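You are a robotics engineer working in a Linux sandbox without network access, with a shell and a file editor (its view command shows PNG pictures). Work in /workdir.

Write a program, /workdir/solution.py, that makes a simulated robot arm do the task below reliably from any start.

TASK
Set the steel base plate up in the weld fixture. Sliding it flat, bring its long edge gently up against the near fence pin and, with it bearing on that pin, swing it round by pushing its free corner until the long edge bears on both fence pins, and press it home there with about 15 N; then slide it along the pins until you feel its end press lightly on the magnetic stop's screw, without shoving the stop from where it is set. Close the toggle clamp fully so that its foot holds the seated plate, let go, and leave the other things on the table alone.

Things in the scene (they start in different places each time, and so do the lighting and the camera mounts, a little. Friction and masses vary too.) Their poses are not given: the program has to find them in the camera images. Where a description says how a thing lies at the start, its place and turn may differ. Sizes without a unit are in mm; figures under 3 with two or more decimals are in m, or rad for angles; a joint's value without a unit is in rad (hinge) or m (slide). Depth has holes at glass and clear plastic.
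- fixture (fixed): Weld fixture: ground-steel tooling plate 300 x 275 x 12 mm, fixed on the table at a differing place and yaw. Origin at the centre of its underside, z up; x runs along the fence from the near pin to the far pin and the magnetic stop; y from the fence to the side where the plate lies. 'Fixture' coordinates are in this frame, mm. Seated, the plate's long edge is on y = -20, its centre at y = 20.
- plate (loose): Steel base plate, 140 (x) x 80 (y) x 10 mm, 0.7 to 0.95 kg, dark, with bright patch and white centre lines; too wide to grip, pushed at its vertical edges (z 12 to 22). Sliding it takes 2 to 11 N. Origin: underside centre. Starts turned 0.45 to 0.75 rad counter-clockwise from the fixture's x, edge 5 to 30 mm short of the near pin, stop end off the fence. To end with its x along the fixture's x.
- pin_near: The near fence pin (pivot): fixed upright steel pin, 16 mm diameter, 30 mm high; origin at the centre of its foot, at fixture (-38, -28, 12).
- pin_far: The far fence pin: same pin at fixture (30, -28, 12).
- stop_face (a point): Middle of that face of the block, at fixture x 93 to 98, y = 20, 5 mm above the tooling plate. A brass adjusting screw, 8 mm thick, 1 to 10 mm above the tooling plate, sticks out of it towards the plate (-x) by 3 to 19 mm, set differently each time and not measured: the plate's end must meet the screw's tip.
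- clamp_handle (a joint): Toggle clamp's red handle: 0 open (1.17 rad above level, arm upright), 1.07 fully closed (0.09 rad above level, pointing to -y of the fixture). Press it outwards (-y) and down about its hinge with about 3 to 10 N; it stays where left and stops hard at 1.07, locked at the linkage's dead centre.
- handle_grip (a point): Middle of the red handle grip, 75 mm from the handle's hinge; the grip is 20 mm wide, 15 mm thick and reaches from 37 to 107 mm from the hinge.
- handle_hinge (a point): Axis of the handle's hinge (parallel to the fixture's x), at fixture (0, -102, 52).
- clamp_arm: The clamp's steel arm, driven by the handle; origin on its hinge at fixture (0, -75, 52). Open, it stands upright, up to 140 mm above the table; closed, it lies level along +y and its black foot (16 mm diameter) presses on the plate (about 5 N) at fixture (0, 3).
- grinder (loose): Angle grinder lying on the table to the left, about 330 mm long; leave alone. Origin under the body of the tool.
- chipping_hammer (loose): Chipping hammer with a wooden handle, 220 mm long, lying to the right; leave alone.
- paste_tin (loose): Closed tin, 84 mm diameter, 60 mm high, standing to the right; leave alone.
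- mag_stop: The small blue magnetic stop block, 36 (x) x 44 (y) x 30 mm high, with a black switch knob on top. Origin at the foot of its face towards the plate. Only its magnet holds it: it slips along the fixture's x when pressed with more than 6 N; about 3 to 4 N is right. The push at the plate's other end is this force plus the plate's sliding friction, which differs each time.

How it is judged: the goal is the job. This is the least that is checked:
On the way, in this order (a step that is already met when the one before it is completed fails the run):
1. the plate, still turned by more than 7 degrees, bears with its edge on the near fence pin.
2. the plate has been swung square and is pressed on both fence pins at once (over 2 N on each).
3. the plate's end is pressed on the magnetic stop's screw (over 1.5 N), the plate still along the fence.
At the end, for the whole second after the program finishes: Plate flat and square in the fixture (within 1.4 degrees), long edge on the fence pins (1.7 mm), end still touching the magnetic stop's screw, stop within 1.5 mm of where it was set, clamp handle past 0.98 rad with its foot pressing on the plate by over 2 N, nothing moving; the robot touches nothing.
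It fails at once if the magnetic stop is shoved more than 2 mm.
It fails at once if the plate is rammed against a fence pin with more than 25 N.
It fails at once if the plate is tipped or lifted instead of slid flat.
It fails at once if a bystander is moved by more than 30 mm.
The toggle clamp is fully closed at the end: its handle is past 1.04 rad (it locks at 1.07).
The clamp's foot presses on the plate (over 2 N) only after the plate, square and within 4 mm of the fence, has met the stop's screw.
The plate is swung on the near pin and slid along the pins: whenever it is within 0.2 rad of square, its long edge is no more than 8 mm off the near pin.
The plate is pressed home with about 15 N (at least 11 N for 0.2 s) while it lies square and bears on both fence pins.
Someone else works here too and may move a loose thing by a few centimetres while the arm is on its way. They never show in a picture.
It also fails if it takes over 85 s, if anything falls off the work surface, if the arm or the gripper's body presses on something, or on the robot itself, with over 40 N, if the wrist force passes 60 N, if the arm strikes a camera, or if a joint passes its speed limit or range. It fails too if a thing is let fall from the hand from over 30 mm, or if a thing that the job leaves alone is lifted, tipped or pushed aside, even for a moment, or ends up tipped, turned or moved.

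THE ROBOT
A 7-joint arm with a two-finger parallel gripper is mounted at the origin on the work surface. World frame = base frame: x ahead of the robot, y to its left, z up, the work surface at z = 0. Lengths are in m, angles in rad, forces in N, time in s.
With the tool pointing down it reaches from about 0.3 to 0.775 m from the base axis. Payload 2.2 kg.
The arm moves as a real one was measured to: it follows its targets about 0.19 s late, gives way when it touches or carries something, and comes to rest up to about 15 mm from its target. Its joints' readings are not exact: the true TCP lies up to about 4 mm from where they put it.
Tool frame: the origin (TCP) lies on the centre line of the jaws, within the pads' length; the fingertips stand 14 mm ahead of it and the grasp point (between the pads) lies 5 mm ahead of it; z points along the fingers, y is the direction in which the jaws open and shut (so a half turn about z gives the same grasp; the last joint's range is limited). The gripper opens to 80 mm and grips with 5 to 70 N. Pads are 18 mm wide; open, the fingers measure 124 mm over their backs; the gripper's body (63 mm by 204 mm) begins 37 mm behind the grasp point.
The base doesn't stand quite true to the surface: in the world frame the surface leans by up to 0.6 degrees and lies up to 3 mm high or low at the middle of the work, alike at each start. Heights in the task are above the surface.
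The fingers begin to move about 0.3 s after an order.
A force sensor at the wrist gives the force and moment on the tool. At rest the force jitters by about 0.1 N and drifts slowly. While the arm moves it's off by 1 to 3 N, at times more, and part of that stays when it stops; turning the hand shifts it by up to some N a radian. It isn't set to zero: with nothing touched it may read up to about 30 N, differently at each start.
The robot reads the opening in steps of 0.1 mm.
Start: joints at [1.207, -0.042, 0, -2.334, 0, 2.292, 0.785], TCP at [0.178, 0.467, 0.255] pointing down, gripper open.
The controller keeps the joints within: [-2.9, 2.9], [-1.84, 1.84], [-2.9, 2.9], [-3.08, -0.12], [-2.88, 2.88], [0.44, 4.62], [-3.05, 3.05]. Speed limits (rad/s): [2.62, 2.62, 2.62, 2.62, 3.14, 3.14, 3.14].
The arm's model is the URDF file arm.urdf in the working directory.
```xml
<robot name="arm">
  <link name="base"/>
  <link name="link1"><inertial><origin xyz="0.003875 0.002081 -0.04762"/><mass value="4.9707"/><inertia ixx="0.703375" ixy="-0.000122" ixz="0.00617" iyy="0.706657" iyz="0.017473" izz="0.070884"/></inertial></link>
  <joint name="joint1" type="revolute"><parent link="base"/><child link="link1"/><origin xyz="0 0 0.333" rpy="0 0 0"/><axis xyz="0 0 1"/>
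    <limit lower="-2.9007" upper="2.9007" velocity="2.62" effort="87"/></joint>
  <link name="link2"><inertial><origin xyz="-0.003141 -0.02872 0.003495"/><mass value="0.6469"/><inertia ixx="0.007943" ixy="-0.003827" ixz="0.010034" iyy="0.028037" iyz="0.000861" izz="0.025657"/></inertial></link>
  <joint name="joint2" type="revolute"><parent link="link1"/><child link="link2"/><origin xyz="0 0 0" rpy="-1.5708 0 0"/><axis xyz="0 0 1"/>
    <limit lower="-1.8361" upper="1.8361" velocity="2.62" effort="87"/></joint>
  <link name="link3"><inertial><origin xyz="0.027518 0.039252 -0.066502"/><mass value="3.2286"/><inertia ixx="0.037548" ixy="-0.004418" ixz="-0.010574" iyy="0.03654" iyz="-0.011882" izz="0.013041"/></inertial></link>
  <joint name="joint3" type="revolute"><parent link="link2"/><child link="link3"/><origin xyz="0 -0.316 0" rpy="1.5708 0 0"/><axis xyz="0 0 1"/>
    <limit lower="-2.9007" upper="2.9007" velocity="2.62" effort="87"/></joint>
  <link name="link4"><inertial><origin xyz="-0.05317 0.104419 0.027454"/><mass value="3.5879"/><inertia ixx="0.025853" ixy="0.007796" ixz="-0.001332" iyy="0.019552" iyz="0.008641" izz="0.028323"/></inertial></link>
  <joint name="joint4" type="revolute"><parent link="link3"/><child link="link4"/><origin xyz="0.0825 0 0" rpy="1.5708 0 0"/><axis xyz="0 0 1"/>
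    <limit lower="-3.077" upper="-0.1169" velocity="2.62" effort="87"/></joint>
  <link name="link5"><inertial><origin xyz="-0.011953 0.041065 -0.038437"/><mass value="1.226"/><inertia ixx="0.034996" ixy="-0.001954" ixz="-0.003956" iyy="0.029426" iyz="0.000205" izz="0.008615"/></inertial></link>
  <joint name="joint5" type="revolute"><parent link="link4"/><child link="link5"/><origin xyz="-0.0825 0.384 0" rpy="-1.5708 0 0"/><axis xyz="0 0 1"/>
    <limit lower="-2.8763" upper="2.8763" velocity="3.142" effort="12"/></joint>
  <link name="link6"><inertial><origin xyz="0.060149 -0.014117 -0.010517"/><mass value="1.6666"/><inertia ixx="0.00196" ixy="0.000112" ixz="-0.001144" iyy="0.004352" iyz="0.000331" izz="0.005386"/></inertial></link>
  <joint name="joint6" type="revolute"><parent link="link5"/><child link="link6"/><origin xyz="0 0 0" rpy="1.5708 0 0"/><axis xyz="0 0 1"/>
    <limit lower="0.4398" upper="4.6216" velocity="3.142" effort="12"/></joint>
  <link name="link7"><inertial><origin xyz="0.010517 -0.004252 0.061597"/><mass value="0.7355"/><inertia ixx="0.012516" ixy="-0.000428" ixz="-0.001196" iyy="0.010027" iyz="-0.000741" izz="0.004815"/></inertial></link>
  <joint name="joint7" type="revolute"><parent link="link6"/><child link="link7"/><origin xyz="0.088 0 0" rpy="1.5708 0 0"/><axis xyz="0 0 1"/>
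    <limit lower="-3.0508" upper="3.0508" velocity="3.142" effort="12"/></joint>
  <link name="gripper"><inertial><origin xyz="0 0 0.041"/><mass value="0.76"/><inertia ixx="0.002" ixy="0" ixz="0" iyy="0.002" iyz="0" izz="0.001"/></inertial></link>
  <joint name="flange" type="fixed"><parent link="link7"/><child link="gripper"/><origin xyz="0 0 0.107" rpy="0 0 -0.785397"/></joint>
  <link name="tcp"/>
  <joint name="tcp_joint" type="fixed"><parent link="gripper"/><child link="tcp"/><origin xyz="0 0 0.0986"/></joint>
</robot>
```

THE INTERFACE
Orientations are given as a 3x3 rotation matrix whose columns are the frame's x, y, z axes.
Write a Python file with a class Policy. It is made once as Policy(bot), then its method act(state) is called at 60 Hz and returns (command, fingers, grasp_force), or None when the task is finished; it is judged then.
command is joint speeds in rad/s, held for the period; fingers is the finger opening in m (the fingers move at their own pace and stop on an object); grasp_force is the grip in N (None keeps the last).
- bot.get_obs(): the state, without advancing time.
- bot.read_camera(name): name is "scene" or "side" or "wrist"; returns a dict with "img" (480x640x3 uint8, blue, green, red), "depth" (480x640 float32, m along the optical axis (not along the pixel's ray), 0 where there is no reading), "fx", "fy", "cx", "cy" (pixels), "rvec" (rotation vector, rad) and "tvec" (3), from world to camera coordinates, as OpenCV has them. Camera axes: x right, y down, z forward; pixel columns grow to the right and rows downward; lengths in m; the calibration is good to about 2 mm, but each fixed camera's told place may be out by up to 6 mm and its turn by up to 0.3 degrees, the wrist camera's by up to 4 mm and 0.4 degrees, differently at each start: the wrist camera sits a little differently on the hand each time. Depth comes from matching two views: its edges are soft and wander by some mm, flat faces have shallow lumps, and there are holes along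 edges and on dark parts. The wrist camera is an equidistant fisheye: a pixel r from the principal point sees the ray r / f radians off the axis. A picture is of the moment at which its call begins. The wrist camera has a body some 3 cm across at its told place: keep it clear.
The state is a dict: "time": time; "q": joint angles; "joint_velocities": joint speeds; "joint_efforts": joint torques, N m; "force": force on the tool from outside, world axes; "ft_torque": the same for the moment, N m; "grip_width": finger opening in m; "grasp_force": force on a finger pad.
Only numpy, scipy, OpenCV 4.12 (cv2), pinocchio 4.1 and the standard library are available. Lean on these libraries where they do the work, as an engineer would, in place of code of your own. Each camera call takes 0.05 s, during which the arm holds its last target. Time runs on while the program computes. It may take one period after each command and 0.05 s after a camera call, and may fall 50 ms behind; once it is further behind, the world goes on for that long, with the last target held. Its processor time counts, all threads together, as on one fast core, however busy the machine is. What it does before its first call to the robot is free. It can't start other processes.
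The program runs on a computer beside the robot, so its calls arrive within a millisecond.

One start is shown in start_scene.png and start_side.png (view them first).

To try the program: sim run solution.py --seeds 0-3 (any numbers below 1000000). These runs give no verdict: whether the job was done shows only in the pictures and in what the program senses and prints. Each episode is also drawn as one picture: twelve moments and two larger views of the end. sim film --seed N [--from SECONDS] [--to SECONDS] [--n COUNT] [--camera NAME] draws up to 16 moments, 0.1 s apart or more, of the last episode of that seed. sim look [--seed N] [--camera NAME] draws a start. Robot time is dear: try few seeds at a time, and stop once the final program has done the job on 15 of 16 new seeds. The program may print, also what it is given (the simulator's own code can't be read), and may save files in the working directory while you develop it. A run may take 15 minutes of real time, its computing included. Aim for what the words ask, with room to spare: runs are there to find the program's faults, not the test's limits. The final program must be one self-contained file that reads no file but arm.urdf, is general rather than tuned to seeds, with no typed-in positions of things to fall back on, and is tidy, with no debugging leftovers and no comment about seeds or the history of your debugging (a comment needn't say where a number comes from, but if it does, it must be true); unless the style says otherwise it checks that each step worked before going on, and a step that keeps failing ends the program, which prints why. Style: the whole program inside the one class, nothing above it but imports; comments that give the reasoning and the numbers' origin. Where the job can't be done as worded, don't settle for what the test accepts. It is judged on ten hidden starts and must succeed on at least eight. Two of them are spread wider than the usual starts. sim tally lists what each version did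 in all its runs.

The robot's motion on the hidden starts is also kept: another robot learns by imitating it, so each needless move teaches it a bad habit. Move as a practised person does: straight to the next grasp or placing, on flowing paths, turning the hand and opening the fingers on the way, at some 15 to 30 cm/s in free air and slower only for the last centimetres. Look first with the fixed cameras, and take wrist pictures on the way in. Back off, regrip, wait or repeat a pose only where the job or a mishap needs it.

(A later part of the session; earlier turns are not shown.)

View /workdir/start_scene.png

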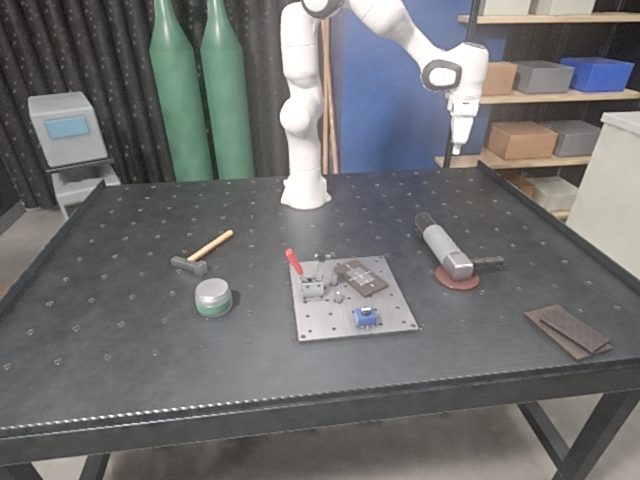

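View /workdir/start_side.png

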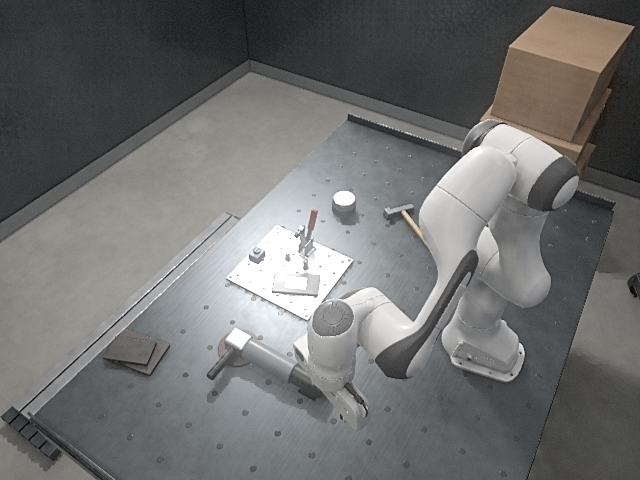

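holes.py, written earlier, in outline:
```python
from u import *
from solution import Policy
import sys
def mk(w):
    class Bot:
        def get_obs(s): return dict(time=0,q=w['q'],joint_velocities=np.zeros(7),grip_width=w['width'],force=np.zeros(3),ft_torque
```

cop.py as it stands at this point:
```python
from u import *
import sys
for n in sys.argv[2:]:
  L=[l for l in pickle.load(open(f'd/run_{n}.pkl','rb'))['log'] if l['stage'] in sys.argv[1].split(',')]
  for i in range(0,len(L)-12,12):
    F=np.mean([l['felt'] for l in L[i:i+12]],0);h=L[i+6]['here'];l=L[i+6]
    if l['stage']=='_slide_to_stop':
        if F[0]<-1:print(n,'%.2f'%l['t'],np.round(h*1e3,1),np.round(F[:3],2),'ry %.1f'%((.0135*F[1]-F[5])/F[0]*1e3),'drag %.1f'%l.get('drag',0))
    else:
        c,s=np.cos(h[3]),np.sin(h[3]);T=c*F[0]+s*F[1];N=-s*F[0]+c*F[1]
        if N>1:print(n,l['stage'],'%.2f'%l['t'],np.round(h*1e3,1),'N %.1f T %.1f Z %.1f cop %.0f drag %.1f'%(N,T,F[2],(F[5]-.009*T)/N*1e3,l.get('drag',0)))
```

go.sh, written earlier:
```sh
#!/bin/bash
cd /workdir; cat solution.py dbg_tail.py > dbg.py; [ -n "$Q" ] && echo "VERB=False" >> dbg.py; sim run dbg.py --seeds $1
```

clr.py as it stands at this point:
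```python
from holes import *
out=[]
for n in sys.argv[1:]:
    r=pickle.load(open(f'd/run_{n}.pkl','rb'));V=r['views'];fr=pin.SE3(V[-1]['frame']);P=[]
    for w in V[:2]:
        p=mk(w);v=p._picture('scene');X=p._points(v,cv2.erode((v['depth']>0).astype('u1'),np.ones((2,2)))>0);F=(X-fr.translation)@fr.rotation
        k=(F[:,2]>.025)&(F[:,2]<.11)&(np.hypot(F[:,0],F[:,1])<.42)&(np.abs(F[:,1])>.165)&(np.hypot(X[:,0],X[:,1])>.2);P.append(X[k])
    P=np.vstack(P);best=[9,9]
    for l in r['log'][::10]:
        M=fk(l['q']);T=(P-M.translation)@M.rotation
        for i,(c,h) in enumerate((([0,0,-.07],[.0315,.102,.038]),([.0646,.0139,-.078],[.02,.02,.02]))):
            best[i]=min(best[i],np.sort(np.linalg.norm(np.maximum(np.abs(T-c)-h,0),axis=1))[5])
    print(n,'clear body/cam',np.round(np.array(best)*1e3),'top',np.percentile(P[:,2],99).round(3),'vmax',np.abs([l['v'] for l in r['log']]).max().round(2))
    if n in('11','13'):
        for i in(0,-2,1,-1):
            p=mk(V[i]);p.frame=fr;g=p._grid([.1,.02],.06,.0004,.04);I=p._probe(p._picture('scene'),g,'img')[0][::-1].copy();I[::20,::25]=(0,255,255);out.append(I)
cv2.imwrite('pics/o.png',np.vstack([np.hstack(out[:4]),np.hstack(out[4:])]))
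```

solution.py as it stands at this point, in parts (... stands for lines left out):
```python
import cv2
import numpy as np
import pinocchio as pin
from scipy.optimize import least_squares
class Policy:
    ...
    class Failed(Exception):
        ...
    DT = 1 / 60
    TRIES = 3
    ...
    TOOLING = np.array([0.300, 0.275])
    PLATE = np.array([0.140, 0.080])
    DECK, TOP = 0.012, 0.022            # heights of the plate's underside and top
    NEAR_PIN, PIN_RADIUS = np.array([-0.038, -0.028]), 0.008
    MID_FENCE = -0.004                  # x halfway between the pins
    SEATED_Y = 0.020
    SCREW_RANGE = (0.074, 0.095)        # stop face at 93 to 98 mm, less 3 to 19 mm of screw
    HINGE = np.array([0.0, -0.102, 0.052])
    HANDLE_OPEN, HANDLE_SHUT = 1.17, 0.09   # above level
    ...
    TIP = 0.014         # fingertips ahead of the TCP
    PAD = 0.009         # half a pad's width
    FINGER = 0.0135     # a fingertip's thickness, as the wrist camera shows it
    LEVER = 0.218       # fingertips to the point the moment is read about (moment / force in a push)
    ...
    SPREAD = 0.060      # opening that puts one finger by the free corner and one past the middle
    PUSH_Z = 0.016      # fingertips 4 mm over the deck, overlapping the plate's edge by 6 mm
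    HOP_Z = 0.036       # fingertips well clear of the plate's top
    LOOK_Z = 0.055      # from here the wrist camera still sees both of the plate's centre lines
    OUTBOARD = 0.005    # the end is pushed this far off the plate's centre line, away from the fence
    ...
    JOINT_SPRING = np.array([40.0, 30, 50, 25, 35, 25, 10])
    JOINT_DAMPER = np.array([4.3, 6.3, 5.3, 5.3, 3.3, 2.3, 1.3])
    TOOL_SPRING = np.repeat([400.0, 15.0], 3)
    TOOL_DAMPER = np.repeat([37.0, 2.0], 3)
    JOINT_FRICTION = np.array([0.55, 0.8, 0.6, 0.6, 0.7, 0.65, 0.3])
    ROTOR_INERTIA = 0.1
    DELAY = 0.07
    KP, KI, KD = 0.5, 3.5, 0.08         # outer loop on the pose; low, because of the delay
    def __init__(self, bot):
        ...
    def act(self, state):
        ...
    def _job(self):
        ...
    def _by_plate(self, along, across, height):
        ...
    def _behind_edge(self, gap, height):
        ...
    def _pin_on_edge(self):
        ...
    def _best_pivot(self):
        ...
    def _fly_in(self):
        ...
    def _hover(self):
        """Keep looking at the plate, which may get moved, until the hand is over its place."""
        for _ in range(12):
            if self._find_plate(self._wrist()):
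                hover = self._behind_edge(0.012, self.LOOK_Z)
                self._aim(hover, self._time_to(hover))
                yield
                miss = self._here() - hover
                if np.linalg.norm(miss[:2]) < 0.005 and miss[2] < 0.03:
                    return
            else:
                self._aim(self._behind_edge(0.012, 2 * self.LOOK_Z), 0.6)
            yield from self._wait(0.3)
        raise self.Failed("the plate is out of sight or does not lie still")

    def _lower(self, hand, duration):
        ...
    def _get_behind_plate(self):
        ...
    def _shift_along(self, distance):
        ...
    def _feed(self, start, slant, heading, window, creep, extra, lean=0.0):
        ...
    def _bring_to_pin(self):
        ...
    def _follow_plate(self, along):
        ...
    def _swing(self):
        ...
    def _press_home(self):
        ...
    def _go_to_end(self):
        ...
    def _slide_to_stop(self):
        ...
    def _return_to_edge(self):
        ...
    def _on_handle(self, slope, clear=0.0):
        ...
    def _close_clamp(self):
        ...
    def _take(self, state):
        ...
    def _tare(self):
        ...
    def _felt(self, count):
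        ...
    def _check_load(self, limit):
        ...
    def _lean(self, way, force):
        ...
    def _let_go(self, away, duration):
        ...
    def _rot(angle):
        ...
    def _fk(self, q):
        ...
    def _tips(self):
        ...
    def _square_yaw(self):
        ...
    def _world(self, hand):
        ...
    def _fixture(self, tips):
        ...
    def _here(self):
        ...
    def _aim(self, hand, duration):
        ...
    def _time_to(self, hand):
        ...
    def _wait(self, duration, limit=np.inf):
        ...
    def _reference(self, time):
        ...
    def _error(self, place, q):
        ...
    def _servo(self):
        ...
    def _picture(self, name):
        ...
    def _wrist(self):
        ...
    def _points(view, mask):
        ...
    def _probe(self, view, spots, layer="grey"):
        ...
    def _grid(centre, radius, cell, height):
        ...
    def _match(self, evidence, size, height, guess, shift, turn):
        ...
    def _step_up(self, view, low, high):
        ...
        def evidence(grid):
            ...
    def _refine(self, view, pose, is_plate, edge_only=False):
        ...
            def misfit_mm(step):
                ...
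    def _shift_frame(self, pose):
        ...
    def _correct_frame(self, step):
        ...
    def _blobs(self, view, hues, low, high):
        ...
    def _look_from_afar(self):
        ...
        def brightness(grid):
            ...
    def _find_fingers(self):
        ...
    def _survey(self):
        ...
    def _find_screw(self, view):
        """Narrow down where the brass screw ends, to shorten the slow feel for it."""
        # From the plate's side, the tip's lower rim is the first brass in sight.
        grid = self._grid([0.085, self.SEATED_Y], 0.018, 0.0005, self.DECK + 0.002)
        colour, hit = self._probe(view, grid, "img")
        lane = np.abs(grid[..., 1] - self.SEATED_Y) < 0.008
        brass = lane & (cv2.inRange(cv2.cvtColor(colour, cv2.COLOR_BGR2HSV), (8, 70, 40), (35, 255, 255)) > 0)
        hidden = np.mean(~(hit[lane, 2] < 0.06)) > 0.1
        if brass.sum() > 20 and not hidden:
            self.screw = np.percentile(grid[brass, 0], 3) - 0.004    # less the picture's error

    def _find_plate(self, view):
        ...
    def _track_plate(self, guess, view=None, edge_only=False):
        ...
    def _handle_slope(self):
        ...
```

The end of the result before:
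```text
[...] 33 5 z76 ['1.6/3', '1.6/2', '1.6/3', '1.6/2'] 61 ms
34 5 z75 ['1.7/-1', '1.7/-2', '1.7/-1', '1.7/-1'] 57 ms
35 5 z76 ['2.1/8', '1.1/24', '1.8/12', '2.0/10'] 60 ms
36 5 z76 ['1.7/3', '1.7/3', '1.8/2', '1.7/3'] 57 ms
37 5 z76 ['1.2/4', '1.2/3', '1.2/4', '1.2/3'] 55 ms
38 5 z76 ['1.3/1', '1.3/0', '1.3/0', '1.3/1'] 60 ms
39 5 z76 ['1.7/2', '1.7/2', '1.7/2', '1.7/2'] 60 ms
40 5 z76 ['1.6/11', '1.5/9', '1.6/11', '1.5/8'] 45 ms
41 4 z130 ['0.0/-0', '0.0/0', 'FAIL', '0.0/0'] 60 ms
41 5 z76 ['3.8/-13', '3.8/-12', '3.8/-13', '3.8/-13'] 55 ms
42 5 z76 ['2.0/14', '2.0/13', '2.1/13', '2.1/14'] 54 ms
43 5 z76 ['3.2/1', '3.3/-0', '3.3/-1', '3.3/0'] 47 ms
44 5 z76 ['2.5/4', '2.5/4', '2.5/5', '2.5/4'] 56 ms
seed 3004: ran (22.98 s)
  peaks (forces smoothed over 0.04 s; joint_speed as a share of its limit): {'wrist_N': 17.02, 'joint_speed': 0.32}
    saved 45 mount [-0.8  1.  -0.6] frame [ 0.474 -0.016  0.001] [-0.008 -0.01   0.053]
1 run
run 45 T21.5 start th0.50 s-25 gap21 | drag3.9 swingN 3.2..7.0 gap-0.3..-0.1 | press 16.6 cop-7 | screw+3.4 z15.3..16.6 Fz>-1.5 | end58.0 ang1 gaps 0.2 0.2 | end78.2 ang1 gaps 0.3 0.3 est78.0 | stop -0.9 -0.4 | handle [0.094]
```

```bash
cd /workdir; python3 - <<'E'
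s=open('solution.py').read()
a='''            else:
                self._aim(self._behind_edge(0.012, 2 * self.LOOK_Z), 0.6)
'''
b='''            elif self._here()[2] < self.LOOK_Z + 0.01:      # higher up, the picture may just be blurred
                self._aim(self._behind_edge(0.012, 2 * self.LOOK_Z), 0.6)
'''
assert a in s
open('solution.py','w').write(s.replace(a,b))
E
Q=1 ./go.sh 4000-4007 | grep -v -e drawn -e printed -e slope -e saved; python3 audit.py $(seq 46 53) 2>/dev/null
```

```text
seed 4000: ran (22.76 s, 0.07 s of it while the program computed)
  peaks (forces smoothed over 0.04 s; joint_speed as a share of its limit): {'wrist_N': 18.23, 'joint_speed': 0.34}
seed 4001: ran (24.37 s)
  peaks (forces smoothed over 0.04 s; joint_speed as a share of its limit): {'wrist_N': 17.54, 'joint_speed': 0.28}
seed 4002: ran (23.04 s, 0.11 s of it while the program computed)
  peaks (forces smoothed over 0.04 s; joint_speed as a share of its limit): {'wrist_N': 18.17, 'joint_speed': 0.29}
seed 4003: ran (24.32 s, 0.05 s of it while the program computed)
  peaks (forces smoothed over 0.04 s; joint_speed as a share of its limit): {'wrist_N': 17.24, 'joint_speed': 0.28}
seed 4004: ran (23.47 s, 0.07 s of it while the program computed)
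  peaks (forces smoothed over 0.04 s; joint_speed as a share of its limit): {'wrist_N': 16.6, 'joint_speed': 0.29}
seed 4005: ran (24.38 s, 0.07 s of it while the program computed)
  peaks (forces smoothed over 0.04 s; joint_speed as a share of its limit): {'wrist_N': 17.23, 'joint_speed': 0.33}
seed 4006: ran (24.1 s)
  peaks (forces smoothed over 0.04 s; joint_speed as a share of its limit): {'wrist_N': 16.26, 'joint_speed': 0.27}
seed 4007: ran (24.97 s, 0.07 s of it while the program computed)
  peaks (forces smoothed over 0.04 s; joint_speed as a share of its limit): {'wrist_N': 18.25, 'joint_speed': 0.27}
8 run
run 46 T21.5 start th0.67 s-34 gap16 | drag5.6 swingN 4.2..8.7 gap-1.4..-0.2 | press 17.6 cop-9 | screw+3.4 z15.5..16.9 Fz>-1.4 | end55.7 ang5 gaps -0.2 0.1 | end78.5 ang2 gaps -0.3 -0.1 est79.5 | stop 0.1 0.8 | handle [0.094]
run 47 T22.8 start th0.59 s-34 gap19 | drag4.6 swingN 3.4..7.9 gap-0.5..-0.1 | press 16.7 cop-4 | screw+3.4 z15.5..16.4 Fz>-0.3 | end55.5 ang1 gaps -0.1 -0.1 | end90.5 ang0 gaps 0.1 0.1 est90.0 | stop 0.8 -1.2 | handle [0.092]
run 48 T22.9 start th0.48 s-22 gap25 | drag6.2 swingN 8.5..10.6 gap-1.1..-0.3 | press 17.2 cop-3 | screw+3.3 z15.7..16.8 Fz>-0.4 | end57.8 ang0 gaps 0.1 0.1 | end86.6 ang1 gaps -0.1 -0.1 est85.5 | stop -0.8 -0.3 | handle [0.094]
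run 49 T21.2 start th0.47 s-23 gap23 | drag6.2 swingN 6.6..9.3 gap-0.2..0.0 | press 17.9 cop-5 | screw+3.5 z15.4..16.8 Fz>-1.1 | end57.9 ang1 gaps -0.1 0.0 | end86.3 ang2 gaps 0.2 0.3 est87.0 | stop 1.4 -0.0 | handle [0.093]
run 50 T21.9 start th0.73 s-40 gap16 | drag4.4 swingN 3.2..7.6 gap-0.6..-0.1 | press 16.3 cop-8 | screw+3.4 z15.3..16.7 Fz>-0.7 | noholes | end77.3 ang2 gaps 0.0 0.2 est77.5 | stop 0.7 1.2 | handle [0.096]
run 51 T22.6 start th0.46 s-28 gap19 | drag2.9 swingN 2.7..6.1 gap-0.5..0.0 | press 15.9 cop-6 | screw+3.3 z15.3..16.7 Fz>-0.8 | end57.7 ang1 gaps -0.1 -0.0 | end88.6 ang2 gaps 0.1 0.2 est88.5 | stop -0.7 -0.9 | handle [0.092]
run 52 T23.4 start th0.57 s-29 gap20 | drag6.0 swingN 5.1..9.0 gap-0.3..0.2 | press 17.8 cop-6 | screw+3.3 z15.4..16.6 Fz>-1.4 | end57.1 ang-1 gaps 0.1 0.1 | end92.7 ang2 gaps 0.2 0.3 est91.0 | stop -0.2 -4.0 | handle [0.094]
run 53 T22.9 start th0.69 s-42 gap12 MOVED6 | drag5.1 swingN 2.8..8.4 gap-0.5..0.0 | press 17.2 cop-6 | screw+3.2 z15.5..16.7 Fz>-1.7 | noholes | end92.4 ang-1 gaps 0.2 0.1 est93.0 | stop 3.6 0.5 | handle [0.09]
```

```bash
cd /workdir; Q=1 ./go.sh 4008-4014 | grep -v -e drawn -e printed -e slope -e saved; python3 audit.py $(seq 54 60) 2>/dev/null; sim run solution.py --seeds 4015; cp $(ls -t pics/film_*_4015.png | head -1) pics/last.png
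sed -i "s/if n in('11','13')/if n in('53','52')/" clr.py; python3 clr.py $(seq 46 60); python3 - <<'E'
from holes import *
for i,w in enumerate(pickle.load(open('d/run_53.pkl','rb'))['views'][3:8]): print(w['stage'],w['t'],w.get('out'))
E
```

View /workdir/pics/last.png

View /workdir/pics/o.png

```text
seed 4008: ran (23.94 s, 0.07 s of it while the program computed)
  peaks (forces smoothed over 0.04 s; joint_speed as a share of its limit): {'wrist_N': 15.75, 'joint_speed': 0.33}
seed 4009: ran (23.95 s)
  peaks (forces smoothed over 0.04 s; joint_speed as a share of its limit): {'wrist_N': 16.01, 'joint_speed': 0.29}
seed 4010: ran (24.93 s, 0.05 s of it while the program computed)
  peaks (forces smoothed over 0.04 s; joint_speed as a share of its limit): {'wrist_N': 16.69, 'joint_speed': 0.33}
seed 4011: ran (23.82 s, 0.11 s of it while the program computed)
  peaks (forces smoothed over 0.04 s; joint_speed as a share of its limit): {'wrist_N': 18.34, 'joint_speed': 0.3}
seed 4012: ran (22.8 s)
  peaks (forces smoothed over 0.04 s; joint_speed as a share of its limit): {'wrist_N': 16.55, 'joint_speed': 0.27}
seed 4013: ran (24.97 s)
  peaks (forces smoothed over 0.04 s; joint_speed as a share of its limit): {'wrist_N': 16.54, 'joint_speed': 0.29}
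seed 4014: ran (24.1 s)
  peaks (forces smoothed over 0.04 s; joint_speed as a share of its limit): {'wrist_N': 16.66, 'joint_speed': 0.28}
7 run
run 54 T22.5 start th0.69 s-43 gap15 | drag3.0 swingN 2.3..5.9 gap-0.9..0.1 | press 15.7 cop-2 | screw+3.3 z15.5..16.5 Fz>-0.5 | end56.5 ang8 gaps -0.3 0.2 | end88.6 ang2 gaps -0.2 -0.1 est89.0 | stop -0.1 nan | handle [0.094]
run 55 T23.4 start th0.74 s-42 gap17 | drag4.7 swingN 2.7..7.8 gap-1.1..0.6 | press 16.3 cop-4 | screw+3.4 z15.5..16.4 Fz>-0.9 | end54.5 ang-0 gaps 0.2 0.2 | end78.0 ang0 gaps -0.1 -0.0 est78.5 | stop nan -0.1 | handle [0.094]
run 56 T22.3 start th0.72 s-43 gap10 | drag6.1 swingN 4.7..9.2 gap-0.7..-0.2 | press 17.9 cop-13 | screw+3.3 z15.6..16.4 Fz>-1.1 | end55.8 ang3 gaps -0.5 -0.4 | end86.7 ang1 gaps -0.3 -0.2 est86.5 | stop 0.3 -0.4 | handle [0.092]
run 57 T22.4 start th0.72 s-41 gap9 | drag3.2 swingN 1.6..6.5 gap-1.5..0.7 | press 15.6 cop-4 | screw+3.3 z15.5..16.5 Fz>-0.9 | end56.5 ang-1 gaps 0.1 0.0 | end81.1 ang1 gaps -0.1 -0.0 est81.0 | stop -0.6 0.3 | handle [0.092]
run 58 T21.4 start th0.69 s-44 gap16 | drag3.2 swingN 2.4..6.1 gap-0.8..0.2 | press 15.4 cop-4 | screw+3.3 z15.4..16.5 Fz>-0.4 | end56.0 ang2 gaps -0.1 0.1 | end83.0 ang3 gaps -0.1 0.1 est88.5 | stop -0.6 nan | handle [0.093]
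run 59 T23.5 start th0.54 s-32 gap15 | drag3.3 swingN 2.4..6.5 gap-0.7..-0.1 | press 16.2 cop-8 | screw+3.3 z15.5..16.2 Fz>-1.0 | end56.6 ang0 gaps 0.0 0.0 | end84.5 ang3 gaps -0.0 0.1 est77.0 | stop -0.4 2.3 | handle [0.094]
run 60 T22.6 start th0.61 s-35 gap16 | drag4.3 swingN 3.2..7.4 gap-0.4..-0.1 | press 16.4 cop-5 | screw+3.4 z15.5..16.3 Fz>-0.6 | end55.0 ang-0 gaps -0.2 -0.2 | end84.0 ang-1 gaps 0.1 0.0 est83.5 | stop -0.6 0.4 | handle [0.094]
seed 4015: ran (24.95 s)
  peaks (forces smoothed over 0.04 s; joint_speed as a share of its limit): {'wrist_N': 15.84, 'joint_speed': 0.32}
seed 4015 drawn, picture: /workdir/pics/film_99_4015.png
1 run
46 clear body/cam [82. 65.] top 0.065 vmax 0.91
47 clear body/cam [ 79. 103.] top 0.069 vmax 0.87
48 clear body/cam [44. 87.] top 0.072 vmax 0.79
49 clear body/cam [48. 36.] top 0.067 vmax 1.08
50 clear body/cam [50. 72.] top 0.067 vmax 0.88
51 clear body/cam [ 50. 115.] top 0.071 vmax 0.81
52 clear body/cam [24. 94.] top 0.082 vmax 0.79
53 clear body/cam [47. 72.] top 0.073 vmax 1.05
54 clear body/cam [83. 74.] top 0.066 vmax 0.92
55 clear body/cam [49. 68.] top 0.074 vmax 1.04
56 clear body/cam [86. 92.] top 0.066 vmax 0.94
57 clear body/cam [15. 64.] top 0.086 vmax 1.03
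58 clear body/cam [ 93. 103.] top 0.068 vmax 0.79
59 clear body/cam [ 84. 109.] top 0.07 vmax 0.9
60 clear body/cam [ 97. 119.] top 0.068 vmax 0.89
_fly_in 2.8167 [-0.044   0.0451  0.6907]
_get_behind_plate 3.5333 [-0.0428  0.0512  0.6884]
_get_behind_plate 3.9 [-0.0459  0.0489  0.6963]
_get_behind_plate 4.8667 [-0.0469  0.049   0.6963]
_bring_to_pin 6.9 [-0.0328  0.0382  0.6948]
```

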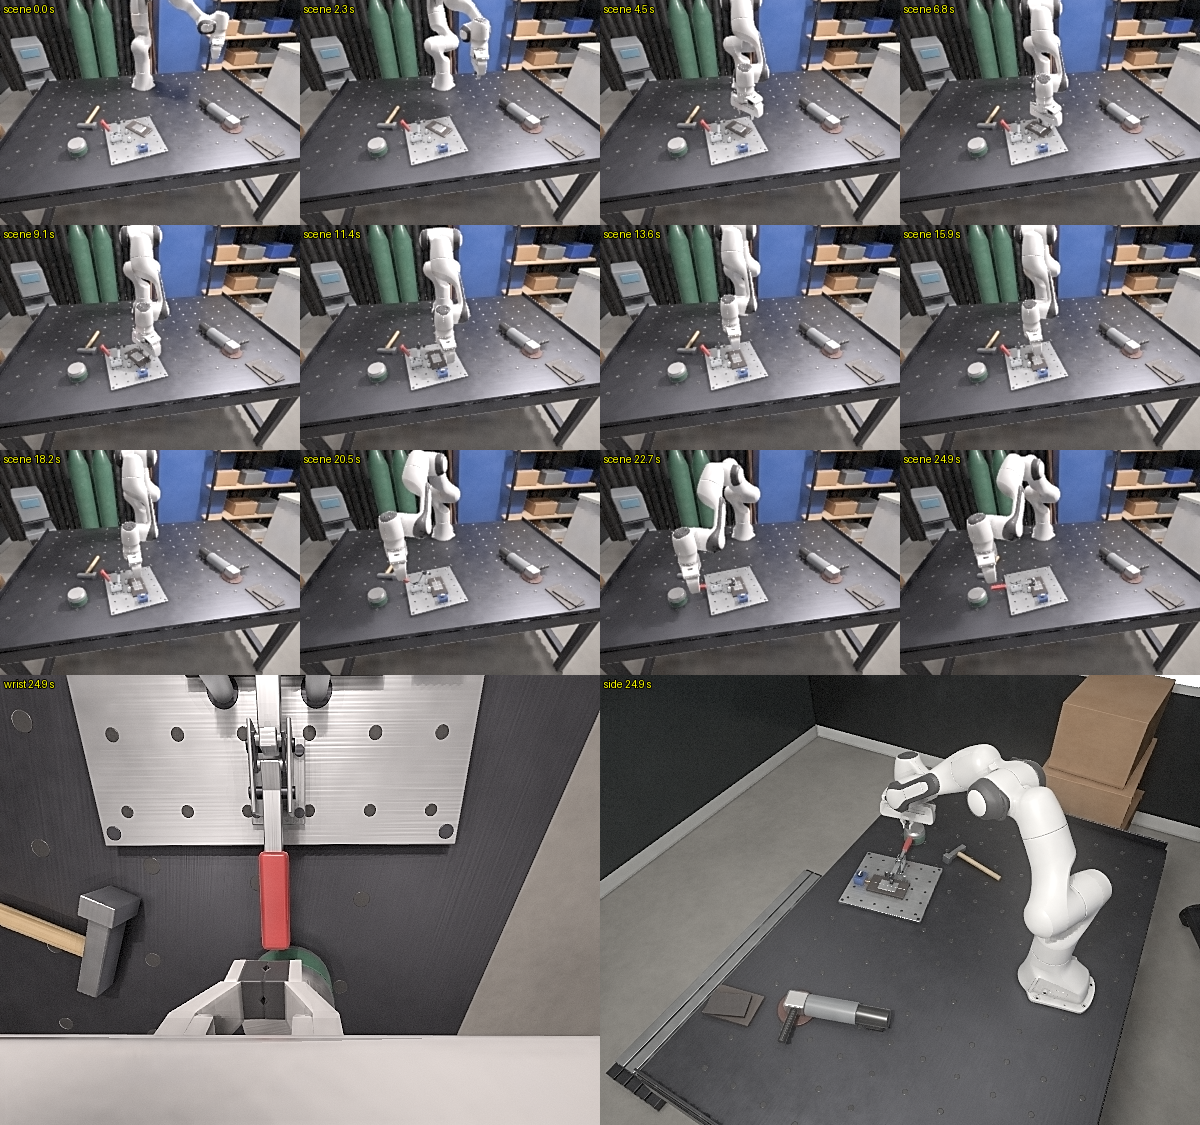

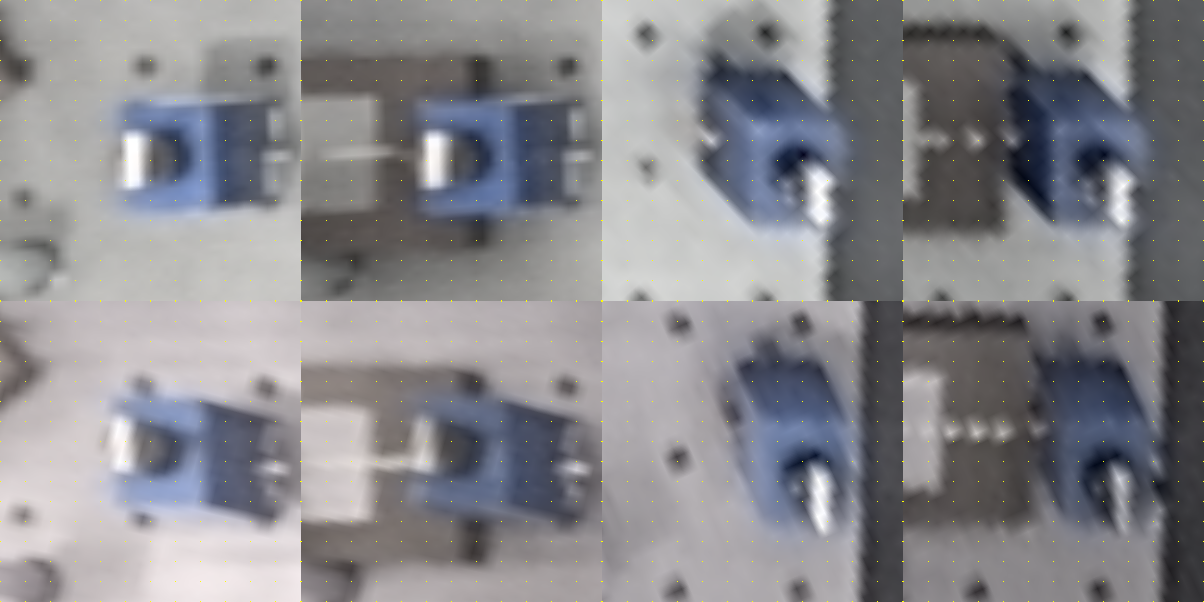

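```bash
cd /workdir; python3 cop.py _slide_to_stop 58 | tail -9; python3 sv.py 58 59 >/dev/null; cp pics/o.png pics/o1.png; python3 - <<'E'
from holes import *
out=[]
for n in (57,52):
    r=pickle.load(open(f'd/run_{n}.pkl','rb'));V=r['views'];fr=pin.SE3(V[-1]['frame'])
    for w in V[:2]:
        p=mk(w);v=p._picture('scene');X=p._points(v,cv2.erode((v['depth']>0).astype('u1'),np.ones((2,2)))>0);F=(X-fr.translation)@fr.rotation
        k=(F[:,2]>.025)&(F[:,2]<.11)&(np.hypot(F[:,0],F[:,1])<.42)&(np.abs(F[:,1])>.165)&(np.hypot(X[:,0],X[:,1])>.2);P=X[k];best=(9,)
        for l in r['log'][::10]:
            M=fk(l['q']);T=(P-M.translation)@M.rotation;D=np.linalg.norm(np.maximum(np.abs(T-[0,0,-.07])-[.0315,.102,.038],0),axis=1);i=np.argsort(D)[5]
            if D[i]<best[0]:best=(D[i],l['t'],l['stage'],F[k][i],l['here'])
        print(n,w['name'],best)
    p=mk(V[1]);p.frame=fr;g=p._grid([0,.05],.35,.0012,.06);out.append(p._probe(p._picture('side'),g,'img')[0][::-1])
cv2.imwrite('pics/o.png',np.hstack(out))
E
```

View /workdir/pics/o1.png

View /workdir/pics/o.png

```text
58 14.07 [-94.1  26.4  15.6   7.9] [-3.22  0.78  1.05] ry 2.0 drag 3.2
58 14.27 [-87.8  26.4  15.5   7.6] [-3.08  0.7   0.7 ] ry 1.9 drag 3.2
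58 14.47 [-81.9  26.4  15.5   7. ] [-2.97  0.61  0.19] ry 2.2 drag 3.1
58 14.67 [-76.7  26.4  15.5   6.6] [-2.87  0.6   0.17] ry 1.7 drag 3.0
58 14.87 [-73.1  26.4  15.5   6.2] [-2.75  0.57  0.21] ry 3.5 drag 2.9
58 15.07 [-72.   26.4  15.5   5.8] [-4.26  0.45  1.41] ry 4.1 drag 2.8
58 15.27 [-72.   26.4  15.5   5.7] [-4.62  0.76  0.5 ] ry 3.0 drag 2.8
58 15.47 [-71.9  26.4  15.6   5.7] [-5.53  0.95  0.38] ry 3.3 drag 2.8
58 15.67 [-72.1  26.3  15.5   5.6] [-3.69  0.99  0.33] ry 2.5 drag 2.8
57 scene (np.float64(0.06621941130304629), 21.4833, '_close_clamp', array([ 0.0608, -0.2545,  0.0553]), array([ 0.0008, -0.1847,  0.0648, -0.0022]))
57 side (np.float64(0.015388089489785421), 21.4833, '_close_clamp', array([-0.0006, -0.1959,  0.0952]), array([ 0.0008, -0.1847,  0.0648, -0.0022]))
52 scene (np.float64(0.05673676201030167), 22.6, '_close_clamp', array([ 0.0977, -0.2482,  0.0616]), array([ 0.0005, -0.1848,  0.0648, -0.002 ]))
52 side (np.float64(0.02382711187982593), 22.6, '_close_clamp', array([ 0.0583, -0.2184,  0.0857]), array([ 0.0005, -0.1848,  0.0648, -0.002 ]))
```

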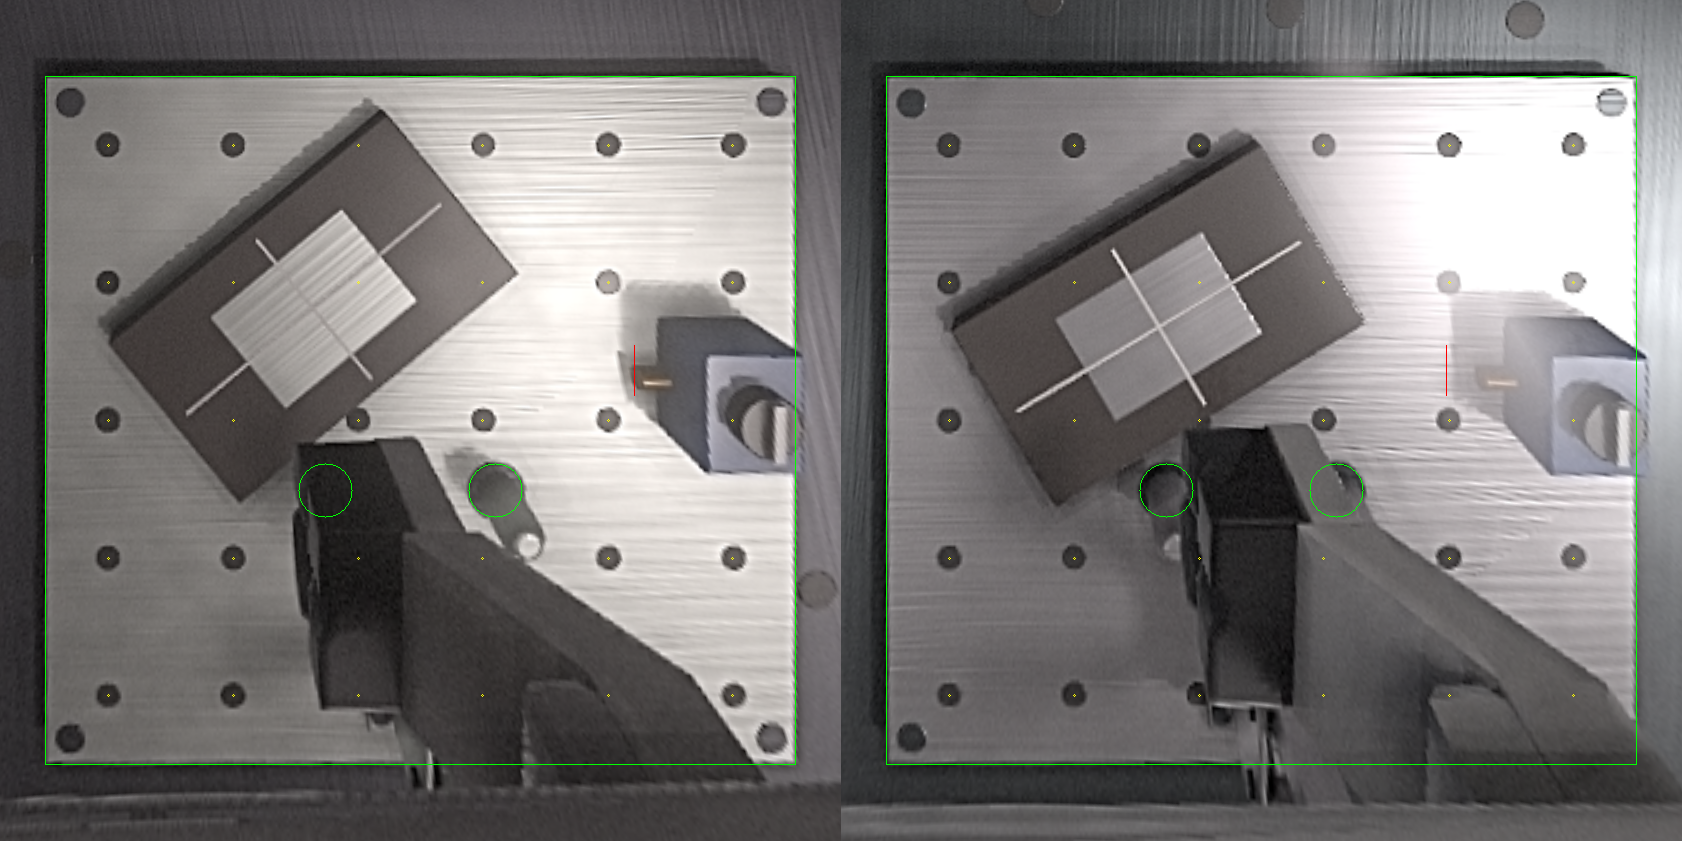

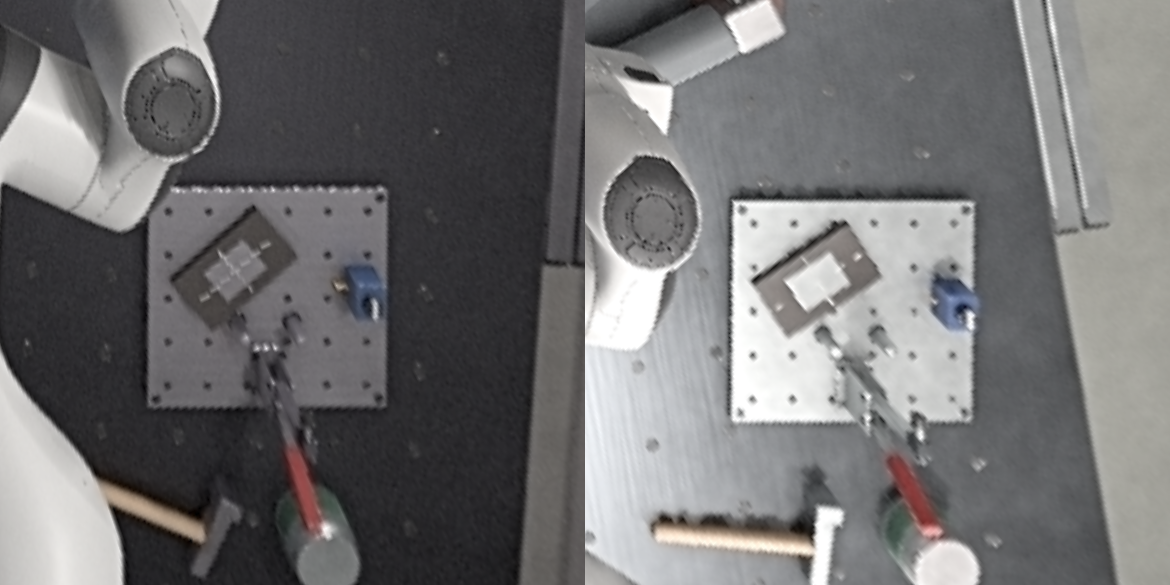

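```bash
cd /workdir; cp solution.py v3.py; python3 - <<'E'
s=open('solution.py').read()
a='''        if brass.sum() > 20 and not hidden:
'''
b='''        # In shade only a thin highlight looks like brass, and it stops short of the tip:
        # trust the picture only if at least 5 of the screw's 8 mm width show.
        if brass.sum(axis=0).max() >= 10 and not hidden:
'''
assert a in s
open('solution.py','w').write(s.replace(a,b))
E
cat > sc.py <<'E'
from holes import *
for n in list(range(11,16))+list(range(18,61)):
    V=pickle.load(open(f'd/run_{n}.pkl','rb'))['views'];w=dict(V[3]);p=mk(w);list(p._survey());old=np.ravel(V[4]['screw'])[0]
    e=[x['out'][0]+.07 for x in V if x['stage']=='_slide_to_stop']
    print(n,'%.1f'%(p.screw*1e3),'met+%.1f'%((e[-1]-p.screw)*1e3) if e else '', 'CHANGED' if abs(old-p.screw)>.0021 else '',end=' | ')
E
python3 sc.py
```

```text
Traceback (most recent call last):
  File "/workdir/sc.py", line 3, in <module>
    V=pickle.load(open(f'd/run_{n}.pkl','rb'))['views'];w=dict(V[3]);p=mk(w);list(p._survey());old=np.ravel(V[4]['screw'])[0]
                                                                             ~~~~^^^^^^^^^^^^^
  File "/workdir/solution.py", line 828, in _survey
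    return self._find_plate(view)
           ~~~~~~~~~~~~~~~~^^^^^^
  File "/workdir/solution.py", line 845, in _find_plate
    pose, fit = self._match(self._step_up(view, self.DECK, self.TOP), self.PLATE, self.TOP, self.plate, 0.06, 0.42)
                ~~~~~~~~~~~^^^^^^^^^^^^^^^^^^^^^^^^^^^^^^^^^^^^^^^^^^^^^^^^^^^^^^^^^^^^^^^^^^^^^^^^^^^^^^^^^^^^^^^^
  File "/workdir/solution.py", line 655, in _match
    grid = self._grid(guess, half * cell + shift, cell, height)
  File "/workdir/solution.py", line 643, in _grid
    x, y = np.meshgrid(centre[0] + ticks, centre[1] + ticks)
                       ~~~~~~^^^
TypeError: 'NoneType' object is not subscriptable
```

```bash
cd /workdir; sed -i "s/p=mk(w);list/p=mk(w);p.plate=w['plate'];list/" sc.py; python3 sc.py; wc -l solution.py
```

```text
11 82.5 met+1.4  | 12 87.5 met+3.1  | 13 88.4 met+1.8  | 14 80.5 met+3.2  | 15 80.5 met+1.8  | 18 71.5 met+0.1  | 19 80.5 met+1.6 CHANGED | 20 73.5 met+2.0  | 21 77.5 met+2.0  | 22 88.5 met+1.6  | 23 82.5 met+3.9  | 24 78.0 met+3.2  | 25 80.5 met+2.2  | 26 78.0 met+1.6  | 27 80.5 met+1.9  | 28 85.5 met+2.1  | 29 88.7 met+1.2  | 30 78.5 met+1.4  | 31 85.5 met+1.2  | 32 80.5 met+1.1  | 33 76.5   | 34 85.0 met+0.8  | 35 77.8 met+1.3  | 36 76.5 met+0.8  | 37 74.5 met+0.7  | 38 73.0 met+3.5  | 39 82.0 met+3.4  | 40 82.0 met+3.3  | 41 75.0   | 42 78.0 met+1.5  | 43 72.0 met+1.6  | 44 82.5 met+1.5  | 45 75.0 met+2.1  | 46 76.5 met+0.9  | 47 87.0 met+2.4  | 48 82.5 met+2.9  | 49 84.0 met+1.1  | 50 74.5 met+1.6  | 51 85.5 met+2.1  | 52 88.0 met+3.3  | 53 90.0 met+0.9  | 54 86.0 met+1.1  | 55 75.5 met+1.6  | 56 83.5 met+1.8  | 57 78.0 met+1.4  | 58 74.0 met+8.2 CHANGED | 59 74.0 met+9.0  | 60 80.5 met+2.6  | 892 solution.py
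```

```bash
cd /workdir; sim run solution.py --seeds 4012; cp $(ls -t pics/film_*_4012.png | head -1) pics/last.png; mkdir -p /tmp/dev; mv d s /tmp/dev/; for f in *.py *.sh; do [ $f != solution.py ] && mv $f /tmp/dev/; done; rm -rf __pycache__; ls; grep -n -i -e seed -e "print(" -e "open(" solution.py; head -8 solution.py; sim tally | tail -8
```

View /workdir/pics/last.png

```text
seed 4012: ran (24.98 s)
  peaks (forces smoothed over 0.04 s; joint_speed as a share of its limit): {'wrist_N': 16.09, 'joint_speed': 0.27}
seed 4012 drawn, picture: /workdir/pics/film_100_4012.png
1 run
arm.urdf
pics
solution.py
start_scene.png
start_side.png
119:            print("Stopped:", why)
import cv2
import numpy as np
import pinocchio as pin
from scipy.optimize import least_squares


class Policy:
    """Seat a steel plate in a weld fixture with the fingertips, then clamp it.
version 15, dbg.py: 8 runs, on seeds 2000-2007; peak wrist force 18 N, highest fall 0 mm, largest shift of a thing to be left alone 0 mm
version 16, dbg.py: 7 runs, on seeds 2008-2014; peak wrist force 18 N, highest fall 0 mm, largest shift of a thing to be left alone 0 mm
version 17, solution.py: 1 runs, on seeds 2015; peak wrist force 15 N, highest fall 0 mm, largest shift of a thing to be left alone 0 mm
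version 18, dbg.py: 9 runs, on seeds 2014,3000-3007; peak wrist force 17 N, highest fall 0 mm, largest shift of a thing to be left alone 0 mm
version 19, dbg.py: 1 runs, on seeds 3004; peak wrist force 17 N, highest fall 0 mm, largest shift of a thing to be left alone 0 mm
version 20, dbg.py: 15 runs, on seeds 4000-4014; peak wrist force 18 N, highest fall 0 mm, largest shift of a thing to be left alone 0 mm
version 21, solution.py: 1 runs, on seeds 4015; peak wrist force 16 N, highest fall 0 mm, largest shift of a thing to be left alone 0 mm
version 22, solution.py as it stands: 1 runs, on seeds 4012; peak wrist force 16 N, highest fall 0 mm, largest shift of a thing to be left alone 0 mm
```

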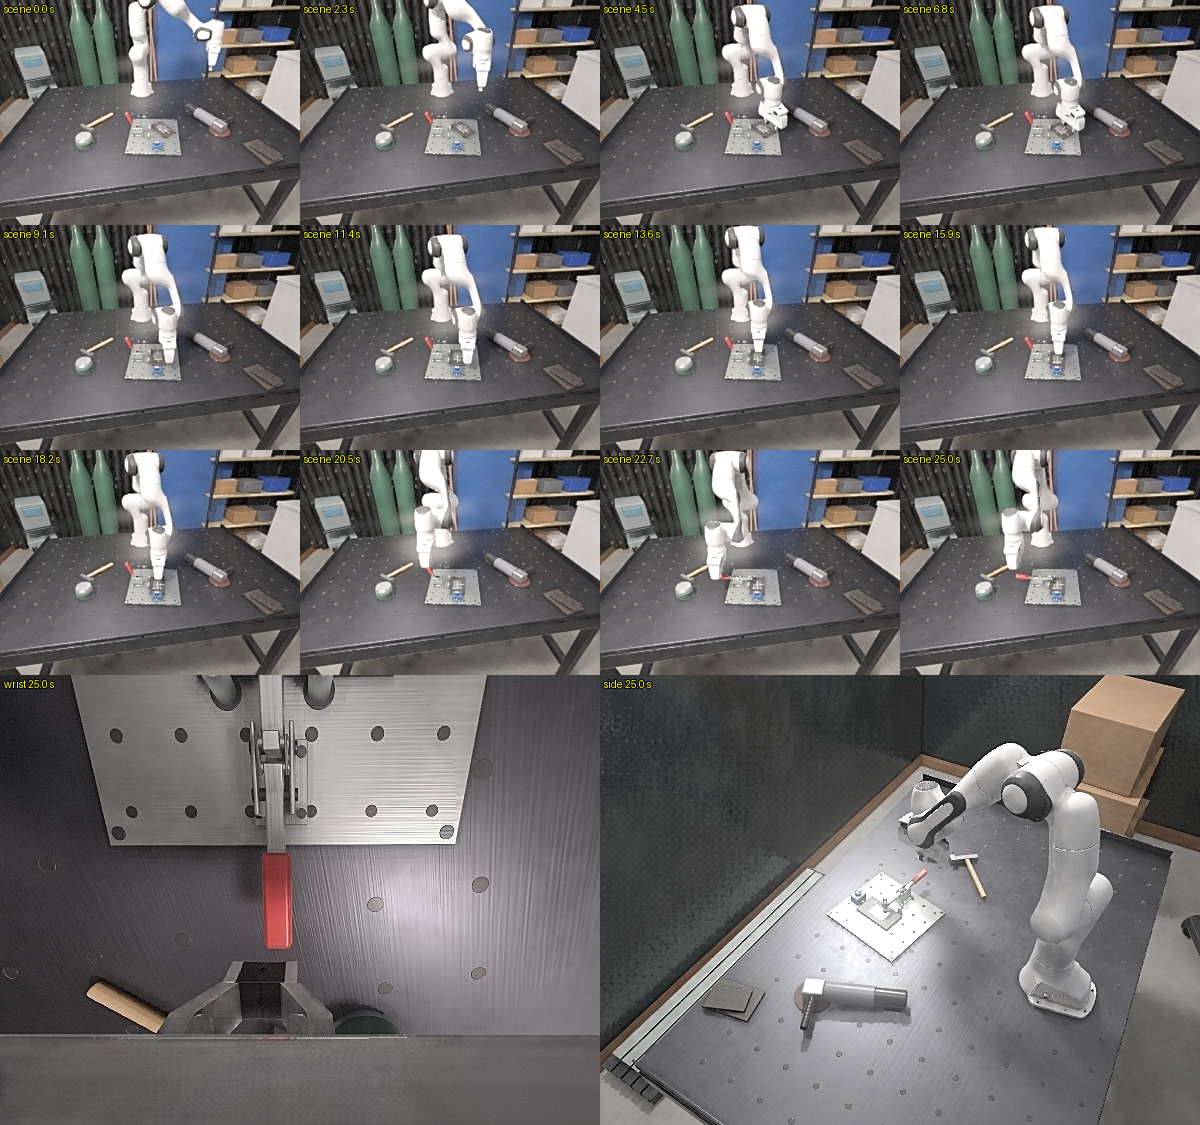

